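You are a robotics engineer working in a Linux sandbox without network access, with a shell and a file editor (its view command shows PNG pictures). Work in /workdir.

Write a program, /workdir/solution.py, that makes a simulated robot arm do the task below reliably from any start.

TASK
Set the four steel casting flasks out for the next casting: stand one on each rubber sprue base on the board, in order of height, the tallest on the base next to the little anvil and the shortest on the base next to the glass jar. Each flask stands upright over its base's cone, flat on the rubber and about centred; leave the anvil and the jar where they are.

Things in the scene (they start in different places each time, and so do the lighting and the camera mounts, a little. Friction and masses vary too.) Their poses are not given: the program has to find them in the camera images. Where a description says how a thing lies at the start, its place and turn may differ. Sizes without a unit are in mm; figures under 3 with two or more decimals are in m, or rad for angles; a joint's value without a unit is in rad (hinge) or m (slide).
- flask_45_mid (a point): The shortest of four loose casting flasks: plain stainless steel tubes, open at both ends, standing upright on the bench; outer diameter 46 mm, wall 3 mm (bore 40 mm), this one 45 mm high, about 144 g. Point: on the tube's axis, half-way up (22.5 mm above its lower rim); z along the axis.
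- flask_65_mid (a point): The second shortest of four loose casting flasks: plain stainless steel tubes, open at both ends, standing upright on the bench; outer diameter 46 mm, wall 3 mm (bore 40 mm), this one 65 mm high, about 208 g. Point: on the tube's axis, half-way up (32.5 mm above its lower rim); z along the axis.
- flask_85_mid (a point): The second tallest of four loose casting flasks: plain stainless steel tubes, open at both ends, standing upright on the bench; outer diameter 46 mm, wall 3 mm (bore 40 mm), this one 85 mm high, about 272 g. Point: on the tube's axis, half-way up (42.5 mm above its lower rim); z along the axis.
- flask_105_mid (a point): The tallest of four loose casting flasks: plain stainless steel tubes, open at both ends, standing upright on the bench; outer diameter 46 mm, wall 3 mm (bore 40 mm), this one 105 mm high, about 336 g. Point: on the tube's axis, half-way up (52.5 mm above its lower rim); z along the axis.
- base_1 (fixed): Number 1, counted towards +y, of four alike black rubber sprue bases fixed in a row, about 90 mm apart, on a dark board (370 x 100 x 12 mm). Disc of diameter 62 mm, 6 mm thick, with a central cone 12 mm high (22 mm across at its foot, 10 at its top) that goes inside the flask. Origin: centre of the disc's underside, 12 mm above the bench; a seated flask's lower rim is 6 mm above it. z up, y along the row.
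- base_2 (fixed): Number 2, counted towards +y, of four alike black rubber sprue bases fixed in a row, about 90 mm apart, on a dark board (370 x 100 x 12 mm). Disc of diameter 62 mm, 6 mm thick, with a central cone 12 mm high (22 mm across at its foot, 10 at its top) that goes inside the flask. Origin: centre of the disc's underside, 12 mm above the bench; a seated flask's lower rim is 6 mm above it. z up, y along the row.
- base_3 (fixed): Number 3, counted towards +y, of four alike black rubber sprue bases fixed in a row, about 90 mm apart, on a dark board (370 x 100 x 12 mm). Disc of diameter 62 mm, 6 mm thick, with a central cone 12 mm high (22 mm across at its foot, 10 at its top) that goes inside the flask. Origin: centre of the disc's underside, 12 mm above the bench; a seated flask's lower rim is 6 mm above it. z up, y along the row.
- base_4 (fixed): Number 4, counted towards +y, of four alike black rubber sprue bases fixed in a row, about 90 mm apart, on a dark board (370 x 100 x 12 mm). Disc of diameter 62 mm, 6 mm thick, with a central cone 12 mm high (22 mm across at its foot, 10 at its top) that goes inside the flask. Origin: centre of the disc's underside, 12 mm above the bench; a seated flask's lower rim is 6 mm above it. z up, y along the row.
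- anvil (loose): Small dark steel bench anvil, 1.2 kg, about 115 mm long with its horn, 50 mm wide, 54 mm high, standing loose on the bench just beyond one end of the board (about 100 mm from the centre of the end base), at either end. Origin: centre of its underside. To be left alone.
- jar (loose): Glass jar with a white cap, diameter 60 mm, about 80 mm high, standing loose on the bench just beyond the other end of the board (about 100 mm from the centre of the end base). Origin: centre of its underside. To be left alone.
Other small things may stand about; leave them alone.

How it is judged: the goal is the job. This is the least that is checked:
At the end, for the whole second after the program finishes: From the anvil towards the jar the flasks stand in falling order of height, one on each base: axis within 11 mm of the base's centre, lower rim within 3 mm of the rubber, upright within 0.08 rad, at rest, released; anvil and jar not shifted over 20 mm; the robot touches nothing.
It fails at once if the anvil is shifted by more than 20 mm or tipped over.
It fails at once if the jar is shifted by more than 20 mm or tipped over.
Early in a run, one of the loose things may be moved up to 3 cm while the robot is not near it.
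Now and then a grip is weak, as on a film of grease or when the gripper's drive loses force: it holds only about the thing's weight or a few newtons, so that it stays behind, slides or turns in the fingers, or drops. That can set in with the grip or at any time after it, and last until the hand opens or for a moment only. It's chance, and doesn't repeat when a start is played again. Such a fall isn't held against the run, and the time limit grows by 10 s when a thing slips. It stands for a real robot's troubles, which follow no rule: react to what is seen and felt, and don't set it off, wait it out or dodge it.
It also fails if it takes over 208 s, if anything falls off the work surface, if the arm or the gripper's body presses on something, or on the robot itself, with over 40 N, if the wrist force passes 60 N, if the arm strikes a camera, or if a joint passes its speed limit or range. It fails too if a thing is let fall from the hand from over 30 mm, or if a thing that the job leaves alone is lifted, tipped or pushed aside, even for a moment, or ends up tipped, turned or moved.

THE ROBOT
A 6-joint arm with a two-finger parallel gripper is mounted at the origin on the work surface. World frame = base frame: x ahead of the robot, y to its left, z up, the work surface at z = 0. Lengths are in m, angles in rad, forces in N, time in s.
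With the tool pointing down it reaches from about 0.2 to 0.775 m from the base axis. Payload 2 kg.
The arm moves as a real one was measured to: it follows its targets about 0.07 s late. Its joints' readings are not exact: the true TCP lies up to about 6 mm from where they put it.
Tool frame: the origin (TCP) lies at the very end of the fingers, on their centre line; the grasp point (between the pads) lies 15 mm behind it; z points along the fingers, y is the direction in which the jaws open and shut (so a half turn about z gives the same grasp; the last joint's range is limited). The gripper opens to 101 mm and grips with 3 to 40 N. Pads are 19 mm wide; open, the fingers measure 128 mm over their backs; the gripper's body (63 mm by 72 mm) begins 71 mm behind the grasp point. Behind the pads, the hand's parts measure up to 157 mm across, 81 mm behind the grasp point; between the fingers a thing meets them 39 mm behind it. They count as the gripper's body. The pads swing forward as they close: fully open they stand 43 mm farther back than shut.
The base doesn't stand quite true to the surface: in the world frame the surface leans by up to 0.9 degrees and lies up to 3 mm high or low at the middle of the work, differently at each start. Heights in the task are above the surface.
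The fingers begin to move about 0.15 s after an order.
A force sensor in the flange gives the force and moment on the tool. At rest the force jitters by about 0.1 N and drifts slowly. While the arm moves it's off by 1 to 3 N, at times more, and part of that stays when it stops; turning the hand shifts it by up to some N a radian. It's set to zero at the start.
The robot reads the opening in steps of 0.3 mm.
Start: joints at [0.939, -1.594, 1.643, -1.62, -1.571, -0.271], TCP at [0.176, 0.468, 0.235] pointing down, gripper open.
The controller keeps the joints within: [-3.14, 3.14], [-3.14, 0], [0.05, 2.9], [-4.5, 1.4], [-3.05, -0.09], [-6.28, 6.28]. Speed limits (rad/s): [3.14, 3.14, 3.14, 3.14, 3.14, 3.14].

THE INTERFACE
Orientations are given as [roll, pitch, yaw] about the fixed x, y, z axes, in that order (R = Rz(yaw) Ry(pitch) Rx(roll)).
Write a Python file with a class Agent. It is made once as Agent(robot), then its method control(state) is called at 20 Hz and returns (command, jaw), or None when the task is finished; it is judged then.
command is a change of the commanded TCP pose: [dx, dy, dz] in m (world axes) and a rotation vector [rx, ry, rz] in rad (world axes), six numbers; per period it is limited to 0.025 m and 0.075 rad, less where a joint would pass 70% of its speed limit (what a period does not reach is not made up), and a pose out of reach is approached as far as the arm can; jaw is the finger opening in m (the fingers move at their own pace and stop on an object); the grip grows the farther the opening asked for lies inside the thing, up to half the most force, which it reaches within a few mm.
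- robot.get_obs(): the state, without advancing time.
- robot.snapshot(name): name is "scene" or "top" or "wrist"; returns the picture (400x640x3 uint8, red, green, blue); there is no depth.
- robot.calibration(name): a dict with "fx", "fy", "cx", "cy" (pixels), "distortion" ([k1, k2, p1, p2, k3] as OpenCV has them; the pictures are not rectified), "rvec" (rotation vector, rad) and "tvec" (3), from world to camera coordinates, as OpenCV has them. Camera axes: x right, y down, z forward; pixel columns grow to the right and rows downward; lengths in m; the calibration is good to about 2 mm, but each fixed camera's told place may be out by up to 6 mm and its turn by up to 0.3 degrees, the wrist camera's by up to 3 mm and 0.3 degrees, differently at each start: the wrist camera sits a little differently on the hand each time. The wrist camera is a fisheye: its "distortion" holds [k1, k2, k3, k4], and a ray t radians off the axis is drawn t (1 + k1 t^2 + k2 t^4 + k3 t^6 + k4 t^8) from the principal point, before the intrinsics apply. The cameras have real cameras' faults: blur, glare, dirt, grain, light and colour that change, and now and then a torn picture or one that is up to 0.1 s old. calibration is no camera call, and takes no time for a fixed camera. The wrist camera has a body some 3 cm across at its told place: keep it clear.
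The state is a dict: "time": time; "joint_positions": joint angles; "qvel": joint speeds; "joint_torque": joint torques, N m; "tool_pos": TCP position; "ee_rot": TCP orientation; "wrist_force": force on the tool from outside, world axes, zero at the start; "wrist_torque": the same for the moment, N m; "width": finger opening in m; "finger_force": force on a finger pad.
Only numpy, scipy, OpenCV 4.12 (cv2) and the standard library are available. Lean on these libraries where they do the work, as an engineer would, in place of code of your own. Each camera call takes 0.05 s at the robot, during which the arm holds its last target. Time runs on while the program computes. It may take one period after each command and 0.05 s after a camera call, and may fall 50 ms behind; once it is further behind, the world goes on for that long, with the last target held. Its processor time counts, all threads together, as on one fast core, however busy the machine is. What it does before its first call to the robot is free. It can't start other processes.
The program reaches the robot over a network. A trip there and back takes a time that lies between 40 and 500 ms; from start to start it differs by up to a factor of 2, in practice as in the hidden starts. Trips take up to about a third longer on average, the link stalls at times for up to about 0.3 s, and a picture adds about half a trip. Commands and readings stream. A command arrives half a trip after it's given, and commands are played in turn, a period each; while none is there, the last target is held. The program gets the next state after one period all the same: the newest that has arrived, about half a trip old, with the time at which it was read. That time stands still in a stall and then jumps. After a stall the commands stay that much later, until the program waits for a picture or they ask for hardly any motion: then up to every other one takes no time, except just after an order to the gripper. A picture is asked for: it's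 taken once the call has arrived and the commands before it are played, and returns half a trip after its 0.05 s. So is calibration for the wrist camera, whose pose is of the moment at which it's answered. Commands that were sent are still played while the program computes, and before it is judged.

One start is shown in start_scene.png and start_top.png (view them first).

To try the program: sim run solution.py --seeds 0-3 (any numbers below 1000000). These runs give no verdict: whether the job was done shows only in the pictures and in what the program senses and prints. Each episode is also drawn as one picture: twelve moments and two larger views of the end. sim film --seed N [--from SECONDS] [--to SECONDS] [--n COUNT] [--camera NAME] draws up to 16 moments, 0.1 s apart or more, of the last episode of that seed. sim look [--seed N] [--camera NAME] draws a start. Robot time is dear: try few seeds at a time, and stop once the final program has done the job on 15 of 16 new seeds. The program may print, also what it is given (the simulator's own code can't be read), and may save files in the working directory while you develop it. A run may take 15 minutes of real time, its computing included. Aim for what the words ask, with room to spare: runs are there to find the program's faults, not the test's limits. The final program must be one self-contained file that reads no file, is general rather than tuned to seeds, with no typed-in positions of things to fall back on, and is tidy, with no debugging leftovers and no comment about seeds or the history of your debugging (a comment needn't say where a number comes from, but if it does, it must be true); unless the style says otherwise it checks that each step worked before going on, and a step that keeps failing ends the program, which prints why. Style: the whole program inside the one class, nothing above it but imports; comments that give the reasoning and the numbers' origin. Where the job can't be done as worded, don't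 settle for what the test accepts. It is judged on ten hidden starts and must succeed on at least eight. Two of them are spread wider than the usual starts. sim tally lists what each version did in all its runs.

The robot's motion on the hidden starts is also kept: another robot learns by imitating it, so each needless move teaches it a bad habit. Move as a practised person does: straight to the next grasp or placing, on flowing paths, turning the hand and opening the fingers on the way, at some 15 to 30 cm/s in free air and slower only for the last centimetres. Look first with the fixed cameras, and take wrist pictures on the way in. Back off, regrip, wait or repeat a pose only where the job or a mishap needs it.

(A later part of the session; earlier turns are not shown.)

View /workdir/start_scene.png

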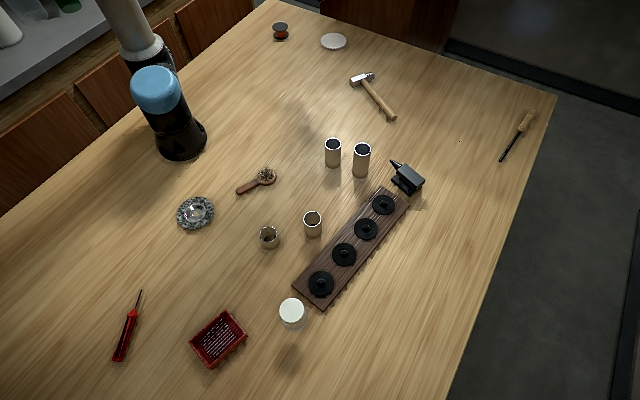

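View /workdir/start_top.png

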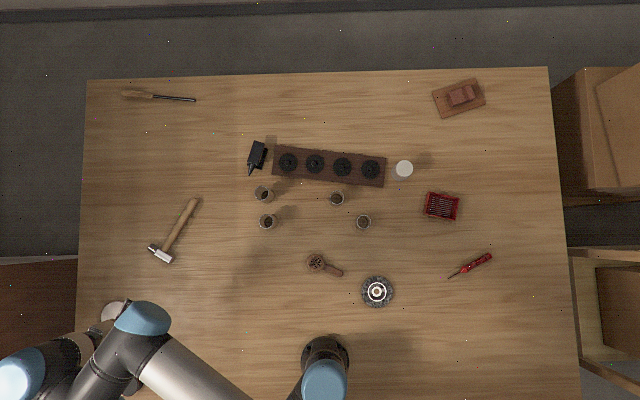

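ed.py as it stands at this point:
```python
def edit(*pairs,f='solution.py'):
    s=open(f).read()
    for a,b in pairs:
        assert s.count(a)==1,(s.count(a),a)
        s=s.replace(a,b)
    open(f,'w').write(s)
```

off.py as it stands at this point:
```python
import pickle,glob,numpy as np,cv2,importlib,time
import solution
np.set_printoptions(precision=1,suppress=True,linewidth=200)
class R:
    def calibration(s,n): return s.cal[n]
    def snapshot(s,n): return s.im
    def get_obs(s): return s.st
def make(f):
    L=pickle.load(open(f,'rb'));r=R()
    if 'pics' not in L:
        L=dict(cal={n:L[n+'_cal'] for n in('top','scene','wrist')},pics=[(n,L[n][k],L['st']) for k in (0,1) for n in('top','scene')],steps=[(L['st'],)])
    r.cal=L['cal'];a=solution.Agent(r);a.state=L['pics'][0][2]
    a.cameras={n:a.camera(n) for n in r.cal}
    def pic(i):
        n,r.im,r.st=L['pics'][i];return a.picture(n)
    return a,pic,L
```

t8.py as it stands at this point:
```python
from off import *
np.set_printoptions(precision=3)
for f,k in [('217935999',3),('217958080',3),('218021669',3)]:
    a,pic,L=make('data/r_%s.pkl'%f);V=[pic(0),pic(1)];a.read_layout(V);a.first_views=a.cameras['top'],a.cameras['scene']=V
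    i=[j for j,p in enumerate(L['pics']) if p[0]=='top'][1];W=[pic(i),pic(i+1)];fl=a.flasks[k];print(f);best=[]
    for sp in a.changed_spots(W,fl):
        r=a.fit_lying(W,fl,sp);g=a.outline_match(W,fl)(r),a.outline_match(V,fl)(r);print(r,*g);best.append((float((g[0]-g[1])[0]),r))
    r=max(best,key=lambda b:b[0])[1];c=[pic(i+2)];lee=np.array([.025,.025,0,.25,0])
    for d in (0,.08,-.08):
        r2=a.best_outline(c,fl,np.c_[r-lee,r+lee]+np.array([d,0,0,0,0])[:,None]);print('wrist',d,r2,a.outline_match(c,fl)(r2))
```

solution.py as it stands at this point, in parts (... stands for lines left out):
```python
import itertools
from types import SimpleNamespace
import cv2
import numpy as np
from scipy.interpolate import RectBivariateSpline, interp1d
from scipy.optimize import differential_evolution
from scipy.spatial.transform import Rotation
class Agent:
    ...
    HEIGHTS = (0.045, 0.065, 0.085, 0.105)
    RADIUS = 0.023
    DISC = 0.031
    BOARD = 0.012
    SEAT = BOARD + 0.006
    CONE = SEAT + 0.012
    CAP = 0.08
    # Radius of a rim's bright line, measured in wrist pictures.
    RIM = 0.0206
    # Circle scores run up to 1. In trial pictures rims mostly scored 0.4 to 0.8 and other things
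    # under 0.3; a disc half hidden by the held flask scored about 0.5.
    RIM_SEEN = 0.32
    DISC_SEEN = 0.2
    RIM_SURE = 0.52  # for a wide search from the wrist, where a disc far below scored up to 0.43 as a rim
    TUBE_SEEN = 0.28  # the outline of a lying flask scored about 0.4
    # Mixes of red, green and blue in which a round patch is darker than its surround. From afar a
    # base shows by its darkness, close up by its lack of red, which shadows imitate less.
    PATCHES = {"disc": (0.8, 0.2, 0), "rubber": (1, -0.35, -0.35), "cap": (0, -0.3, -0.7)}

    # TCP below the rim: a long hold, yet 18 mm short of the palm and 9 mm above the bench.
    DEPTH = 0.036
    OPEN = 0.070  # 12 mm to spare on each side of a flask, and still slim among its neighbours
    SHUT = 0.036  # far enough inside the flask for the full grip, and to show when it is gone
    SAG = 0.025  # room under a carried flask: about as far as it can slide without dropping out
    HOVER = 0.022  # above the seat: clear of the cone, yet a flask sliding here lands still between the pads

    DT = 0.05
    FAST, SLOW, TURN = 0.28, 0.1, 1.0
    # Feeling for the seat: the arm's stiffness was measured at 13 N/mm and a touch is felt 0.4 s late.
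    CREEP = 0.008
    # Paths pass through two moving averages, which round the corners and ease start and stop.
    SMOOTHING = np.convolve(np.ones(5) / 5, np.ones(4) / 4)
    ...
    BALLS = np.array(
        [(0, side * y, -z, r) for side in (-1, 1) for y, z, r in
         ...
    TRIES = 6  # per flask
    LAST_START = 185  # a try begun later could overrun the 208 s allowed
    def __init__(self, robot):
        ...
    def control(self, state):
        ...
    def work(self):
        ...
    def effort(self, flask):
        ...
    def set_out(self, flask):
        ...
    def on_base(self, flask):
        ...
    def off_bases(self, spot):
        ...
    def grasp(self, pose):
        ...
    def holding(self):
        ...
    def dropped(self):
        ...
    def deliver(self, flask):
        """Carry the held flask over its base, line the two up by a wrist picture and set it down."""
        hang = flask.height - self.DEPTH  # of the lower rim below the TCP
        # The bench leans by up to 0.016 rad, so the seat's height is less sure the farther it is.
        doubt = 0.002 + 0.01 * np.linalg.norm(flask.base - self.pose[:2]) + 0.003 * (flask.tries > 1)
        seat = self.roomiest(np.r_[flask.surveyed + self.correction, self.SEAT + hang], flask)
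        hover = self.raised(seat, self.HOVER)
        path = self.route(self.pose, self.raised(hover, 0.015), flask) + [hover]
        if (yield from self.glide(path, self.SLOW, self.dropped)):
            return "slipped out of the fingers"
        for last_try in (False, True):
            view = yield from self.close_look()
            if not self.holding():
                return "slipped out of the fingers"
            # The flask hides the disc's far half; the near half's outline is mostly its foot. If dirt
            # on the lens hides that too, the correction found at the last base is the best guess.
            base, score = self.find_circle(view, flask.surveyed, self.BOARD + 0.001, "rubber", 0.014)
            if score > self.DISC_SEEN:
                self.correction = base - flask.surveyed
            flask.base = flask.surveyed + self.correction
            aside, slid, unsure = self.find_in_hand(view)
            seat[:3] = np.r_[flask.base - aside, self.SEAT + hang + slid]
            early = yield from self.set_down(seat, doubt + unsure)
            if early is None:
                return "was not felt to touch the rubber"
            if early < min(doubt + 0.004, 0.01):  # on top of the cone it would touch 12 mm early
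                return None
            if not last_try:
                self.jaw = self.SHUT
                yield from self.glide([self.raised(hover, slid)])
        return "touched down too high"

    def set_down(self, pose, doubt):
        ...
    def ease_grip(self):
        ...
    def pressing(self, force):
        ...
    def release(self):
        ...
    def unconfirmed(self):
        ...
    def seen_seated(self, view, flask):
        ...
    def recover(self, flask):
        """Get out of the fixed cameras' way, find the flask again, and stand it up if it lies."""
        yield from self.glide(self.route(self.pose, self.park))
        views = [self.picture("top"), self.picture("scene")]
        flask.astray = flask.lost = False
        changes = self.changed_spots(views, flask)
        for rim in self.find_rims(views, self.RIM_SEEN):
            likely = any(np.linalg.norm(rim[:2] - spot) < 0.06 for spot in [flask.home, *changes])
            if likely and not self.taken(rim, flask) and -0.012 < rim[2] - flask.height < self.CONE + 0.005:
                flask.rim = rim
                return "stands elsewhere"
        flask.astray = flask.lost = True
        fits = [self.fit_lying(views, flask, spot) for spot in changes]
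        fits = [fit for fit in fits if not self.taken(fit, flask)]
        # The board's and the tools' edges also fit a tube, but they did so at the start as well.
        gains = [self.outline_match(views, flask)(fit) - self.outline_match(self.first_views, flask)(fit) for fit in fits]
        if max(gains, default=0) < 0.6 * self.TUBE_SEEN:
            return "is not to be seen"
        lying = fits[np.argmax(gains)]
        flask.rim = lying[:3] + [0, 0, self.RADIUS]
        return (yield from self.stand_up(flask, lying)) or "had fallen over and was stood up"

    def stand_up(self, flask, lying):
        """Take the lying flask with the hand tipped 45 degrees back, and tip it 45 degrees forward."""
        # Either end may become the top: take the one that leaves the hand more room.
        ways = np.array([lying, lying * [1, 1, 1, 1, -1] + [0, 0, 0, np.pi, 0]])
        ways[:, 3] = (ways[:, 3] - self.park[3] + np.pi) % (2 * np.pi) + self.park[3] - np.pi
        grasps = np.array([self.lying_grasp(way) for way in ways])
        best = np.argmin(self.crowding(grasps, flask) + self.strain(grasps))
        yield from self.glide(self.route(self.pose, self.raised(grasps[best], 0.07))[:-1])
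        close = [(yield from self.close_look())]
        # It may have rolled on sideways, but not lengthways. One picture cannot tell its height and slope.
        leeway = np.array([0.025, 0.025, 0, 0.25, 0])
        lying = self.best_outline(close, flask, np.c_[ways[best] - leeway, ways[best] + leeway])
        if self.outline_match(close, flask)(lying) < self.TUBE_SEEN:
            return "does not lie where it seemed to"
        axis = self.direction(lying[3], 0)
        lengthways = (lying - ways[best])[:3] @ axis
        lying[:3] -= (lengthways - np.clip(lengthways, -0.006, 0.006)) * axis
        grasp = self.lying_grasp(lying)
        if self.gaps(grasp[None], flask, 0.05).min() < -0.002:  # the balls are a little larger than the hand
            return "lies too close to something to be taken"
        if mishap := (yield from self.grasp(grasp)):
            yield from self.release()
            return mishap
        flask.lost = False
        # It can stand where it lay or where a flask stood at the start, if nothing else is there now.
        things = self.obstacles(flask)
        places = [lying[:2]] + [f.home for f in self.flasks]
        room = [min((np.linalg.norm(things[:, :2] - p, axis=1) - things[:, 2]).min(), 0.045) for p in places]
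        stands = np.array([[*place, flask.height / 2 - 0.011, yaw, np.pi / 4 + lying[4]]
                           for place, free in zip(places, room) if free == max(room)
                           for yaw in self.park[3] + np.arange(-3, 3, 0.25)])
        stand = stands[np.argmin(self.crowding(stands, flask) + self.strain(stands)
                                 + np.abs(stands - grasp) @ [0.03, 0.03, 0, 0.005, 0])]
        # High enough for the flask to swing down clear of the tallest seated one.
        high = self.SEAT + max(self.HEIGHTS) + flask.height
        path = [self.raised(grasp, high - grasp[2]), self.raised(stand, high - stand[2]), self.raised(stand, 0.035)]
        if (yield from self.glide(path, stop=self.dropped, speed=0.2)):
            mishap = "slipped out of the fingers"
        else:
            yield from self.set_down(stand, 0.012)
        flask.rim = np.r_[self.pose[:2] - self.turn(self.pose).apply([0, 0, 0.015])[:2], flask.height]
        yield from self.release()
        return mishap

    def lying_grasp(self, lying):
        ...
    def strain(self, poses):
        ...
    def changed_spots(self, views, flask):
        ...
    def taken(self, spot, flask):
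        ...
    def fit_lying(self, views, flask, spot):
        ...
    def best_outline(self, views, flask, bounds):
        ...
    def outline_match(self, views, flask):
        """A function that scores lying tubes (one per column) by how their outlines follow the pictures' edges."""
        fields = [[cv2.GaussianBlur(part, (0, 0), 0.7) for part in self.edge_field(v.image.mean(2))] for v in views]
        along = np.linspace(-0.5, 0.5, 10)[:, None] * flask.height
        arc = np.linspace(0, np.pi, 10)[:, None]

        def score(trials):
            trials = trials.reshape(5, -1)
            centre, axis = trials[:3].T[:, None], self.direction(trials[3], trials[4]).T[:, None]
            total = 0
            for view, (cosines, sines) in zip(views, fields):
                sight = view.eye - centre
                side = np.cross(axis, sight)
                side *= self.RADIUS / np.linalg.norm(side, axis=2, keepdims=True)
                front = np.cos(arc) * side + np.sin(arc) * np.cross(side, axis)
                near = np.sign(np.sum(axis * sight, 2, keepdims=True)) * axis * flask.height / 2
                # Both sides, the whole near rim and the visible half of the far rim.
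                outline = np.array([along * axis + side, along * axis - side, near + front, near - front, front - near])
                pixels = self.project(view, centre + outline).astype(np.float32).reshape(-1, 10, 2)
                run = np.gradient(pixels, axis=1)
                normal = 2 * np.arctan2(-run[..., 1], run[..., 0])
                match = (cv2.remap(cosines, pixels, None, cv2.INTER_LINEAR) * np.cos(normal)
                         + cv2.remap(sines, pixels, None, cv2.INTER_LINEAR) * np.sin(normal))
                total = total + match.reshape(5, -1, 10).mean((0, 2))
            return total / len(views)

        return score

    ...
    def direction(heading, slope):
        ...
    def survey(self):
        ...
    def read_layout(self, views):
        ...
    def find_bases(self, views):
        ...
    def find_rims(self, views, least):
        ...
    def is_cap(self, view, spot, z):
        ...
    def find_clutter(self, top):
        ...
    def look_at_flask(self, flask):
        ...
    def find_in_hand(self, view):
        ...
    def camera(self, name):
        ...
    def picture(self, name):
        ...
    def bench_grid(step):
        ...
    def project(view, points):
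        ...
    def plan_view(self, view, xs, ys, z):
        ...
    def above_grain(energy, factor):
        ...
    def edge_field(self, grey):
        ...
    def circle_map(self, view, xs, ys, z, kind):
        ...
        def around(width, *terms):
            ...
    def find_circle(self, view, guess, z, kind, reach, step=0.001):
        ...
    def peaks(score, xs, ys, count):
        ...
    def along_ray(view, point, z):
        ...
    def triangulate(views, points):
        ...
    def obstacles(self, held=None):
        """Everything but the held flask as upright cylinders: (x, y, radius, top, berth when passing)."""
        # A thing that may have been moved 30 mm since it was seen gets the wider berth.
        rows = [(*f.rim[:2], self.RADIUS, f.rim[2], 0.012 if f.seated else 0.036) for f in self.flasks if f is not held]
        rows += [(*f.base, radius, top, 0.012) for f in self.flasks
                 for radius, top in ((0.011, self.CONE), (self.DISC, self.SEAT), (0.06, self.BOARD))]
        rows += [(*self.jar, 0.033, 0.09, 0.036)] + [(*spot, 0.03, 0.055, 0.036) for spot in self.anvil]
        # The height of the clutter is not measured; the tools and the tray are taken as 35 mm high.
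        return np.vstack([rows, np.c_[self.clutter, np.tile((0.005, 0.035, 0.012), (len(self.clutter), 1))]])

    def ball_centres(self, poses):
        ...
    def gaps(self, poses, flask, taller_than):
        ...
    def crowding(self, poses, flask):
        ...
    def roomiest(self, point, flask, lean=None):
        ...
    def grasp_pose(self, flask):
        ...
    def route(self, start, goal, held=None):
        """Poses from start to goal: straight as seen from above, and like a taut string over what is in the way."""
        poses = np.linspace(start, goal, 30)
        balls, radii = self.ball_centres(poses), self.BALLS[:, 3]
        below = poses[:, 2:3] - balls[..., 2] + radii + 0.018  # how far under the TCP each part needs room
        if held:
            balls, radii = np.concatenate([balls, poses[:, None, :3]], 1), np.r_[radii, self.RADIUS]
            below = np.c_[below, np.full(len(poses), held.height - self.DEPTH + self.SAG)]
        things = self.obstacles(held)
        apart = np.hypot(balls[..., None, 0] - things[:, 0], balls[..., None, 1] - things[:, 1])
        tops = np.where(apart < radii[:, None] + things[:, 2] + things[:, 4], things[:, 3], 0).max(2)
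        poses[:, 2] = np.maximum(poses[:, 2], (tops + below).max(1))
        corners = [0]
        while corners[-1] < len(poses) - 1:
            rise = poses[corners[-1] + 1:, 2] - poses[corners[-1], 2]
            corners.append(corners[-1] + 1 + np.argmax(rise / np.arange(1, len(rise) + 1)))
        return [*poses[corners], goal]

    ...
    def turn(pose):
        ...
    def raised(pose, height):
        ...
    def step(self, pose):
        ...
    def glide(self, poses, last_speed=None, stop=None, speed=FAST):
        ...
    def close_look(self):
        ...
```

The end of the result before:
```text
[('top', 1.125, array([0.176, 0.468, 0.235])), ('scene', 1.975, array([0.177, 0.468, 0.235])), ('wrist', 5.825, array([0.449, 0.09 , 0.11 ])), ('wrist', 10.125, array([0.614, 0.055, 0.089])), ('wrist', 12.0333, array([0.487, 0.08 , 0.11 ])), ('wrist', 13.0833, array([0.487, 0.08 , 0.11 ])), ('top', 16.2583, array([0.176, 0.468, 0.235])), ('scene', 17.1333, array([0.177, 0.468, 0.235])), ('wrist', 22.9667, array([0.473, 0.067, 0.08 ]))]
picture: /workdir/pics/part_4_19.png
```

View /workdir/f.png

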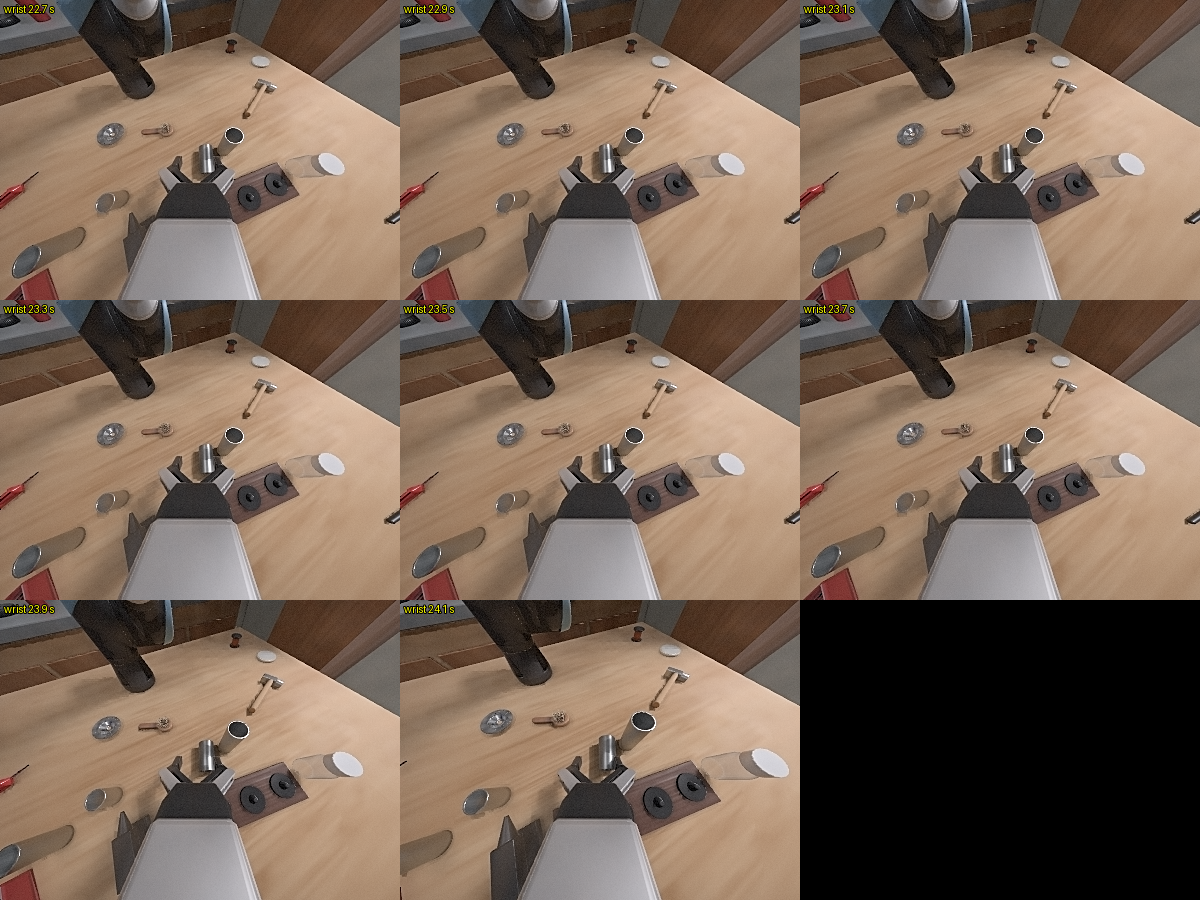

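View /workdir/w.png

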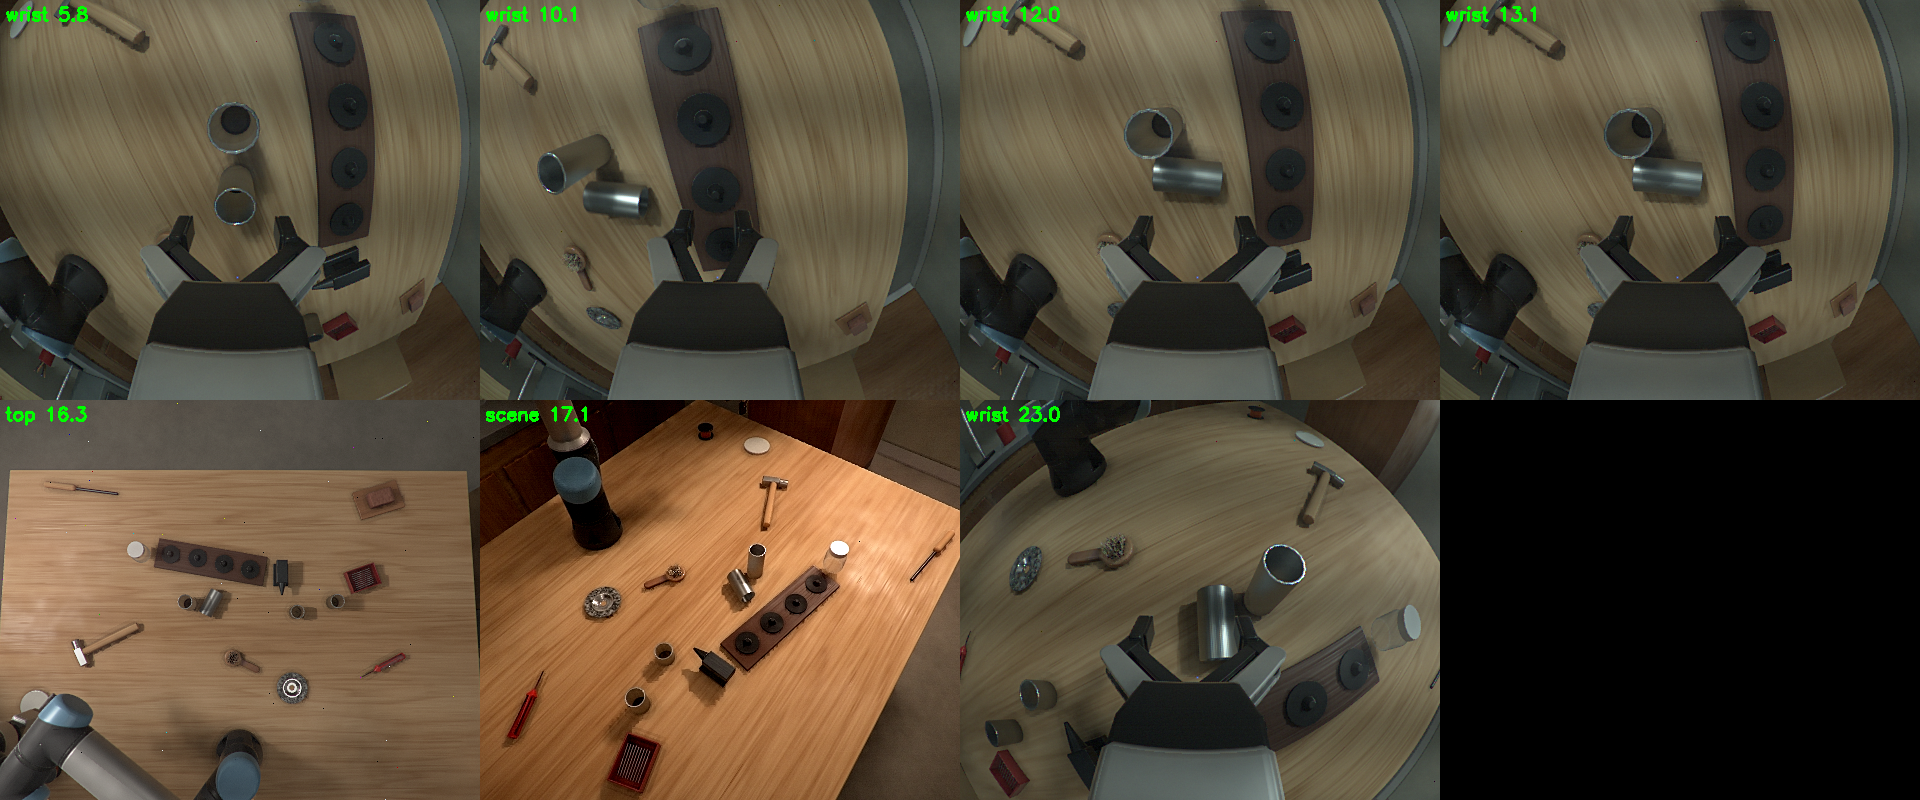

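```bash
cd /workdir; python3 - <<'E'
from ed import edit
edit(('''        fields = [[cv2.GaussianBlur(part, (0, 0), 0.7) for part in self.edge_field(v.image.mean(2))] for v in views]
''','''        fields = []
        for view in views:
            # Shadows and the stripes mirrored in the steel are edges too, but not between grey and wood colour.
            tint = cv2.GaussianBlur(np.log(view.image[..., 0] / view.image[..., 2]), (0, 0), 0.8)
            fields.append([tint, *(cv2.GaussianBlur(f, (0, 0), 0.7) for f in self.edge_field(view.image.mean(2)))])
'''),
('for view, (cosines, sines) in','for view, (tint, cosines, sines) in'),
('''                total = total + match.reshape(5, -1, 10).mean((0, 2))
''','''                left, right = np.split(pixels, 5)[:2]
                tints = [cv2.remap(tint, left + share * (right - left), None, cv2.INTER_LINEAR)
                         for share in (-0.15, 0.25, 0.75, 1.15)]
                greyer = np.tanh(10 * np.minimum(tints[0] - tints[1], tints[3] - tints[2]))
                total = total + 0.75 * match.reshape(5, -1, 10).mean((0, 2)) + 0.2 * greyer.mean(1)
'''))
E
cat > t8.py <<'E'
from off import *
np.set_printoptions(precision=3);ims=[]
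for f,n,k in [('217958080',1,3),('218021669',1,3),('219261243',1,3),('219337813',1,2),('219337813',2,3),('219351225',2,2),('219449071',1,1),('219639217771',1,2)]:
    a,pic,L=make('data/r_%s.pkl'%f);V=[pic(0),pic(1)];a.read_layout(V);a.first_views=a.cameras['top'],a.cameras['scene']=V
    i=[j for j,p in enumerate(L['pics']) if p[0]=='top'][n];W=[pic(i),pic(i+1)];fl=a.flasks[k];best=[]
    for x in a.flasks:
        if a.seen_seated(W[0],x): x.rim[:2]=x.base
    for sp in a.changed_spots(W,fl):
        r=a.fit_lying(W,fl,sp);g=a.outline_match(W,fl)(r),a.outline_match(V,fl)(r)
        if not a.taken(r,fl):best.append((float((g[0]-g[1])[0]),r))
    r=max(best,key=lambda b:b[0])[1];c=[pic(i+2)];lee=np.array([.025,.025,0,.25,0])
    r2=a.best_outline(c,fl,np.c_[r-lee,r+lee]);print(f,np.sort([b[0] for b in best])[::-1][:3],r,r2-r,a.outline_match(c,fl)(r2))
    col=[]
    for v,q,w in ((W[0],r,35),(W[1],r,45),(c[0],r2,80)):
        ax=a.direction(*q[3:]);u=np.cross(ax,[0,0,1]);u/=np.linalg.norm(u);t=np.arange(0,6.28,.3)[:,None];ring=.023*(np.cos(t)*u+np.sin(t)*np.cross(ax,u))
        P=a.project(v,np.vstack([q[:3]+s*ax*fl.height/2+ring for s in(-1,1)]));c0=P.mean(0);sc=120/w
        im=cv2.warpAffine((v.image*15.8).astype(np.uint8),np.array([[sc,0,120-sc*c0[0]],[0,sc,120-sc*c0[1]]]),(240,240))
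        for p in P:cv2.circle(im,tuple(((p-c0)*sc+120).astype(int)),1,(0,255,0),-1)
        col.append(im)
    ims.append(np.vstack(col))
cv2.imwrite('z.png',np.hstack(ims)[...,::-1])
E
python3 t8.py
```

View /workdir/z.png

```text
217958080 [0.482 0.198 0.086] [ 0.334 -0.164  0.024  1.606  0.   ] [-0.001 -0.002  0.     0.006  0.   ] [0.555]
218021669 [0.445 0.259 0.014] [ 0.488 -0.023  0.023  1.558  0.   ] [-0.002 -0.004  0.     0.027  0.   ] [0.525]
219261243 [0.515 0.18  0.164] [0.48  0.062 0.023 0.621 0.   ] [-0.002  0.002  0.    -0.073  0.   ] [0.436]
219337813 [0.436 0.041 0.017] [0.495 0.111 0.023 3.146 0.   ] [-0.007  0.006  0.    -0.021  0.   ] [0.533]
219337813 [0.382 0.046 0.035] [0.395 0.194 0.026 0.757 0.   ] [-0.01   0.007  0.    -0.028  0.   ] [0.43]
219351225 [0.404 0.403 0.159] [ 0.495 -0.055  0.025  0.129  0.   ] [-0.005 -0.001  0.     0.006  0.   ] [0.445]
219449071 [0.4   0.14  0.073] [ 0.557 -0.108  0.024  0.181  0.   ] [-0.002 -0.007  0.    -0.026  0.   ] [0.481]
219639217771 [0.414 0.08  0.034] [0.481 0.097 0.022 2.636 0.009] [-0.001 -0.006  0.     0.039  0.   ] [0.469]
```

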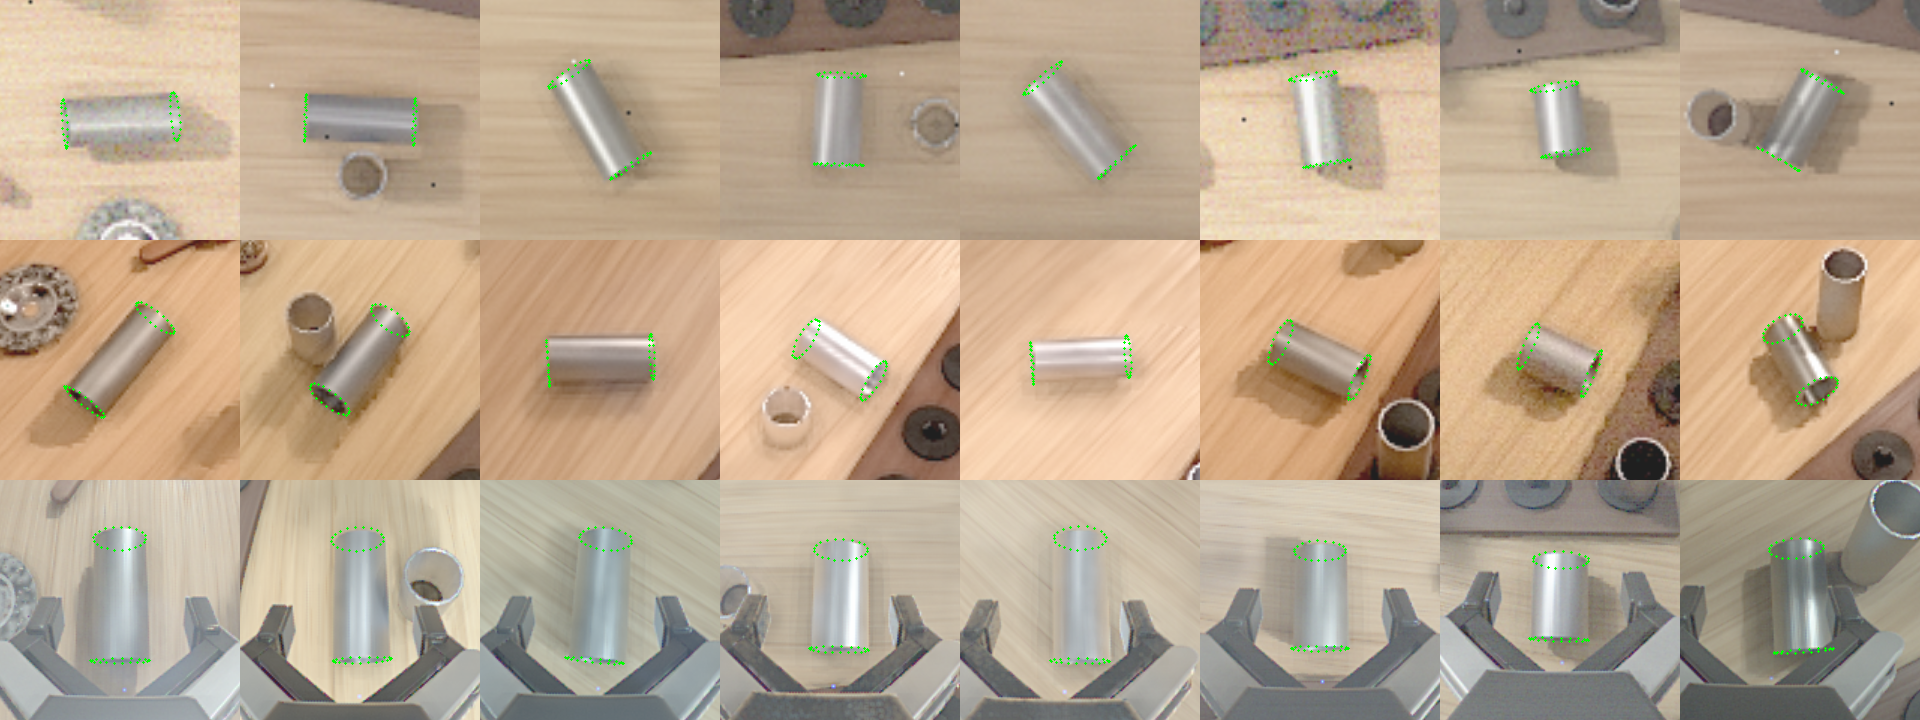

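```bash
cd /workdir; python3 - <<'E'
from ed import edit
edit(
('TUBE_SEEN = 0.28  # the outline of a lying flask scored about 0.4','TUBE_SEEN = 0.27  # the outline of a lying flask scored 0.38 or more'),
('0.6 * self.TUBE_SEEN','self.TUBE_SEEN'),
('np.clip(lengthways, -0.006, 0.006)','np.clip(lengthways, -0.01, 0.01)'),
('''    HOVER = 0.022  # above the seat: clear of the cone, yet a flask sliding here lands still between the pads
''','''    # Over the board it flies lower, 13 mm above the cones: if it slips there it lands still between
    # the pads, where from higher up the shut fingers would come down on its rim before the loss is felt.
    HOVER = 0.025
'''),
('''        path = self.route(self.pose, self.raised(hover, 0.015), flask) + [hover]
        if (yield from self.glide(path, self.SLOW, self.dropped)):
            return "slipped out of the fingers"
''','''        while (yield from self.glide(self.route(self.pose, hover, flask), stop=lambda: not self.holding())):
            if not self.holding():
                return "slipped out of the fingers"
'''),
('''        poses[:, 2] = np.maximum(poses[:, 2], (tops + below).max(1))
''','''        if held:
            tops[tops[:, -1] == self.CONE, -1] = self.SEAT + self.HOVER - self.SAG
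        poses[:, 2] = np.maximum(poses[:, 2], (tops + below).max(1))
'''),
('(*self.jar, 0.033, 0.09, 0.036)] + [(*spot, 0.03, 0.055, 0.036)','(*self.jar, 0.033, 0.09, 0.028)] + [(*spot, 0.03, 0.055, 0.028)'),
)
E
cat solution.py harness.txt drop.txt > dev.py; sim run dev.py --seeds 16-19 | grep -v 'rim z\|drawn'
```

```text
seed 16: ran (74.1 s, 15.45 s of it while the program computed)
  peaks (forces smoothed over 0.04 s; joint_speed as a share of its limit): {'wrist_N': 57.88, 'joint_speed': 0.46}
  printed:
    LOG data/r_219859554268.pkl
    DROP the 65 mm flask -13
    8.9 s: the 65 mm flask slipped out of the fingers
    15.2 s: the 65 mm flask is not to be seen
       24.8 rubber z13 [-2.2 -1.1] 0.66  hand [ 0.5 -0.2  0.   0. ]  touch 1.1 doubt 4.7 yaw 1.21
    DROP the 45 mm flask -18
    32.8 s: the 45 mm flask slipped out of the fingers
       lying 2 [0.454 0.133 0.026 1.692 0.    0.138 0.047]
       lying 2 [ 0.484  0.216  0.02   1.549  0.     0.098 -0.042]
    39.9 s: the 45 mm flask is not to be seen
       50.9 rubber z13 [-1.8 -0.1] 0.61  hand [ 0.3 -0.1  0.   0. ]  touch -2.0 doubt 5.2 yaw 1.21
       lying 2 [0.455 0.133 0.026 1.725 0.    0.154 0.062]
       lying 2 [ 0.315 -0.299  0.025  1.87   0.     0.072 -0.034]
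       lying 2 [ 0.601 -0.097  0.032  2.171 -0.168  0.262  0.08 ]
       lying 2 [0.486 0.235 0.021 1.531 0.    0.102 0.021]
    58.1 s: the 45 mm flask is not to be seen
       lying 2 [ 0.451  0.133  0.026  1.562  0.     0.157 -0.024]
       lying 2 [ 0.319 -0.296  0.025  1.688  0.     0.068 -0.035]
       lying 2 [0.485 0.209 0.021 1.557 0.    0.101 0.009]
    62.5 s: the 45 mm flask is not to be seen
       lying 2 [0.455 0.133 0.024 1.644 0.    0.14  0.053]
       lying 2 [ 0.316 -0.295  0.021  1.738  0.     0.066 -0.043]
       lying 2 [ 0.485  0.212  0.021  1.507  0.     0.091 -0.012]
    66.1 s: the 45 mm flask is not to be seen
       lying 2 [0.454 0.133 0.024 1.641 0.    0.16  0.048]
       lying 2 [ 0.316 -0.293  0.02   1.701  0.     0.059 -0.043]
       lying 2 [ 0.485  0.217  0.022  1.534  0.     0.106 -0.036]
    70.3 s: the 45 mm flask is not to be seen
    Stopped: the 45 mm flask is not on its base after 6 tries
seed 17: ran (79.6 s, 12.41 s of it while the program computed)
  peaks (forces smoothed over 0.04 s; joint_speed as a share of its limit): {'wrist_N': 38.41, 'joint_speed': 0.34}
  printed:
    LOG data/r_219859674299.pkl
       10.3 rubber z13 [ 0.7 -0.9] 0.62  hand [-0.6  0.2  0.   0. ]  touch -3.8 doubt 5.4 yaw 1.21
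    DROP the 65 mm flask -6
    19.0 s: the 65 mm flask slipped out of the fingers
       24.9 rubber z13 [ 1.  -3.4] 0.49  hand [ 0.1 -0.8  0.   0. ]  touch 1.8 doubt 6.4 yaw 0.16
    DROP the 85 mm flask -29
       FORCE 35.66 [10. -2. 38.] [ 0.6097 -0.203   0.094 ] 0.036366 18.4
       FORCE 35.69 [10. -2. 38.] [ 0.6097 -0.203   0.094 ] 0.036366 18.4
       FORCE 35.7 [10. -2. 38.] [ 0.6097 -0.2031  0.094 ] 0.036366 18.4
       FORCE 35.75 [10. -2. 38.] [ 0.6097 -0.203   0.0939] 0.036366 18.4
       FORCE 35.84 [10. -2. 38.] [ 0.6097 -0.203   0.094 ] 0.036366 18.4
       FORCE 35.86 [10. -2. 38.] [ 0.6097 -0.2031  0.094 ] 0.036366 18.4
       FORCE 35.91 [10. -2. 38.] [ 0.6097 -0.203   0.094 ] 0.036366 18.4
       FORCE 36.0 [10. -2. 38.] [ 0.6097 -0.203   0.094 ] 0.036366 18.4
       FORCE 36.05 [10. -2. 38.] [ 0.6097 -0.203   0.094 ] 0.036366 18.4
       FORCE 36.11 [10. -2. 38.] [ 0.6097 -0.203   0.094 ] 0.036366 18.4
       FORCE 36.15 [10. -2. 38.] [ 0.6097 -0.203   0.0939] 0.036366 18.4
       FORCE 36.2 [10. -2. 38.] [ 0.6097 -0.203   0.094 ] 0.036366 18.4
       FORCE 36.23 [10. -2. 38.] [ 0.6097 -0.203   0.094 ] 0.036366 18.4
    36.4 s: the 85 mm flask slipped out of the fingers
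       lying 2 [ 0.616 -0.222  0.052  1.375  0.073  0.253  0.128]
    45.3 s: the 85 mm flask is not to be seen
       55.2 rubber z13 [-1.2 -1. ] 0.49  hand [-0.2  0.1  0.   0. ]  touch -2.9 doubt 4.9 yaw 1.21
       lying 2 [ 0.616 -0.222  0.052  1.381  0.065  0.244  0.127]
    63.0 s: the 85 mm flask is not to be seen
       lying 2 [ 0.615 -0.222  0.052  1.37   0.074  0.237  0.128]
       lying 2 [ 0.504  0.127  0.025  1.633  0.     0.075 -0.017]
    67.0 s: the 85 mm flask is not to be seen
       lying 2 [ 0.616 -0.222  0.053  1.376  0.056  0.241  0.124]
    71.4 s: the 85 mm flask is not to be seen
    75.7 s: the 85 mm flask is not to be seen
    Stopped: the 85 mm flask is not on its base after 6 tries
seed 18: ran (69.49 s, 12.57 s of it while the program computed)
  peaks (forces smoothed over 0.04 s; joint_speed as a share of its limit): {'wrist_N': 23.26, 'joint_speed': 0.29}
  printed:
    LOG data/r_219859620283.pkl
    DROP the 85 mm flask -25
    9.9 s: the 85 mm flask slipped out of the fingers
       lying 2 [0.538 0.195 0.022 1.788 0.    0.178 0.026]
    17.6 s: the 85 mm flask is not to be seen
    DROP the 45 mm flask -15
       27.4 rubber z13 [-4.6 -4.6] 0.46  hand [ 0.9 -0.4 18.9  3.8]  touch 6.2 doubt 7.3 yaw 1.21
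       36.4 rubber z13 [-4.1 -3.3] 0.65  hand [ 0.9 -0.3  0.   0. ]  touch 1.7 doubt 3.8 yaw 1.21
       45.8 rubber z13 [-5.1 -4.8] 0.43  hand [ 0.5 -0.6  0.   0. ]  touch 3.2 doubt 5.6 yaw 0.69
       lying 2 [ 0.503  0.128  0.026  1.476  0.     0.06  -0.023]
       lying 2 [ 0.491  0.182  0.022  1.612  0.     0.115 -0.032]
    52.8 s: the 85 mm flask is not to be seen
       lying 2 [ 0.506  0.13   0.026  1.408  0.     0.058 -0.038]
       lying 2 [0.49  0.206 0.026 1.577 0.    0.114 0.014]
    57.1 s: the 85 mm flask is not to be seen
       lying 2 [ 0.504  0.104  0.02   0.215  0.     0.055 -0.101]
       lying 2 [0.49  0.22  0.026 1.581 0.    0.115 0.015]
    61.4 s: the 85 mm flask is not to be seen
       lying 2 [ 0.677 -0.013  0.02   0.711  0.075  0.25   0.127]
       lying 2 [ 0.503  0.135  0.026  1.483  0.     0.061 -0.039]
       lying 2 [0.49  0.225 0.026 1.575 0.    0.112 0.027]
    65.8 s: the 85 mm flask is not to be seen
    Stopped: the 85 mm flask is not on its base after 6 tries
seed 19: ran (127.22 s, 16.49 s of it while the program computed)
  peaks (forces smoothed over 0.04 s; joint_speed as a share of its limit): {'wrist_N': 34.44, 'joint_speed': 0.6}
  printed:
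    LOG data/r_219859615768.pkl
    DROP the 85 mm flask -14
    9.2 s: the 85 mm flask slipped out of the fingers
       lying 2 [ 0.477  0.099  0.023  2.656  0.     0.432 -0.029]
       lying 1 [ 0.475  0.094  0.023  2.672  0.     0.464 -0.062]
      touch -1.3 doubt 12.0 yaw -0.54
    33.7 s: the 85 mm flask had fallen over and was stood up
       40.8 rubber z13 [-1.  -4.9] 0.46  hand [0.7 0.8 0.  0. ]  touch 0.5 doubt 6.3 yaw -0.71
    DROP the 105 mm flask -13
    49.7 s: the 105 mm flask slipped out of the fingers
       lying 2 [ 0.474  0.045  0.023  2.953  0.003  0.478 -0.003]
       lying 2 [ 0.473  0.054  0.022 -0.045  0.     0.303  0.024]
       lying 1 [ 0.474  0.04   0.023  2.971  0.003  0.475 -0.014]
    62.8 s: the 105 mm flask lies too close to something to be taken
       70.7 rubber z13 [-1.4 -6.7] 0.45  hand [-1.1 -1.3  0.   0. ]  touch 4.3 doubt 6.7 yaw 2.43
       82.0 rubber z13 [-2.5 -6. ] 0.47  hand [-1.4 -1.1  7.2  1.4]  touch -0.0 doubt 8.2 yaw 2.25
       lying 2 [ 4.74e-01  4.50e-02  2.30e-02  2.96e+00  1.00e-03  4.71e-01 -3.00e-03]
       lying 2 [ 0.473  0.054  0.022 -0.041  0.     0.303  0.028]
       lying 2 [ 0.607 -0.011  0.034  1.495 -0.023  0.248  0.154]
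       lying 1 [ 4.730e-01  4.000e-02  2.300e-02  2.974e+00  1.000e-03  4.740e-01
     -1.400e-02]
    94.9 s: the 105 mm flask lies too close to something to be taken
       lying 2 [ 0.474  0.045  0.023  2.956 -0.003  0.47  -0.003]
       lying 2 [0.474 0.054 0.021 3.096 0.    0.312 0.028]
       lying 2 [ 0.606 -0.011  0.032  1.484 -0.     0.243  0.163]
       lying 1 [ 0.473  0.04   0.023  2.971 -0.003  0.488 -0.014]
    105.1 s: the 105 mm flask lies too close to something to be taken
       lying 2 [ 0.474  0.045  0.023  2.961 -0.     0.468 -0.007]
       lying 2 [0.473 0.054 0.021 3.091 0.    0.302 0.025]
       lying 1 [ 0.474  0.04   0.023  2.976 -0.     0.477 -0.015]
    115.4 s: the 105 mm flask lies too close to something to be taken
       lying 2 [ 4.740e-01  4.500e-02  2.200e-02  2.959e+00 -1.000e-03  4.670e-01
     -1.000e-02]
       lying 2 [0.473 0.054 0.021 3.1   0.    0.303 0.025]
       lying 1 [ 4.730e-01  4.000e-02  2.200e-02  2.972e+00 -1.000e-03  4.720e-01
     -1.200e-02]
    125.5 s: the 105 mm flask lies too close to something to be taken
    Stopped: the 105 mm flask is not on its base after 6 tries
4 run
```

```bash
cd /workdir; cat > t9.py <<'E'
from off import *
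rows=[]
for f,n in [('219859554268',1),('219859554268',2),('219859674299',1),('219859620283',1),('219859615768',3)]:
    a,pic,L=make('data/r_%s.pkl'%f);V=[pic(0),pic(1)];a.read_layout(V);a.first_views=a.cameras['top'],a.cameras['scene']=V
    i=[j for j,p in enumerate(L['pics']) if p[0]=='top'][n];P=L['pics']
    print(f,np.array(a.find_rims([pic(i),pic(i+1)],.25))*1e3,np.array([x.base for x in a.flasks]).ravel()*1e3)
    rows.append(np.hstack([cv2.resize(P[i][1][60:260,160:480],None,fx=2,fy=2),cv2.resize(P[i+1][1][100:367,150:550],(600,400)),P[i-1][1][:,80:560]]))
cv2.imwrite('z.png',np.vstack(rows)[...,::-1])
E
python3 t9.py
```

View /workdir/z.png

```text
219859554268 [[ 495.9 -177.    47.6]
 [ 347.5 -288.3  107.2]
 [ 511.9  217.4   83.1]] [ 633.5  153.3  621.4   63.   623.9  -29.1  615.  -119.2]
219859554268 [[ 622.5  -30.6  103. ]
 [ 347.5 -288.3  107.2]] [ 633.5  153.3  621.4   63.   623.9  -29.1  615.  -119.2]
219859674299 [[ 604.4 -109.7   86.3]
 [ 597.6 -288.3  122.7]
 [ 480.4  232.3   51.4]] [ 622.7  -20.   608.4 -109.9  607.3 -198.9  597.8 -289.1]
219859620283 [[ 490.7 -170.5  104.1]
 [ 556.9  136.4   45.1]
 [ 405.5 -154.5   62.9]
 [ 570.    96.   106.2]
 [ 436.1  535.5   33.4]] [ 701.3  157.6  678.6   69.7  666.5  -21.   656.2 -110. ]
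219859615768 [[610.1  57.5 103. ]
 [633.7 144.   83.3]
 [647.  233.4  64.8]] [645.5 233.6 633.6 143.2 613.6  55.1 595.5 -31.7]
```

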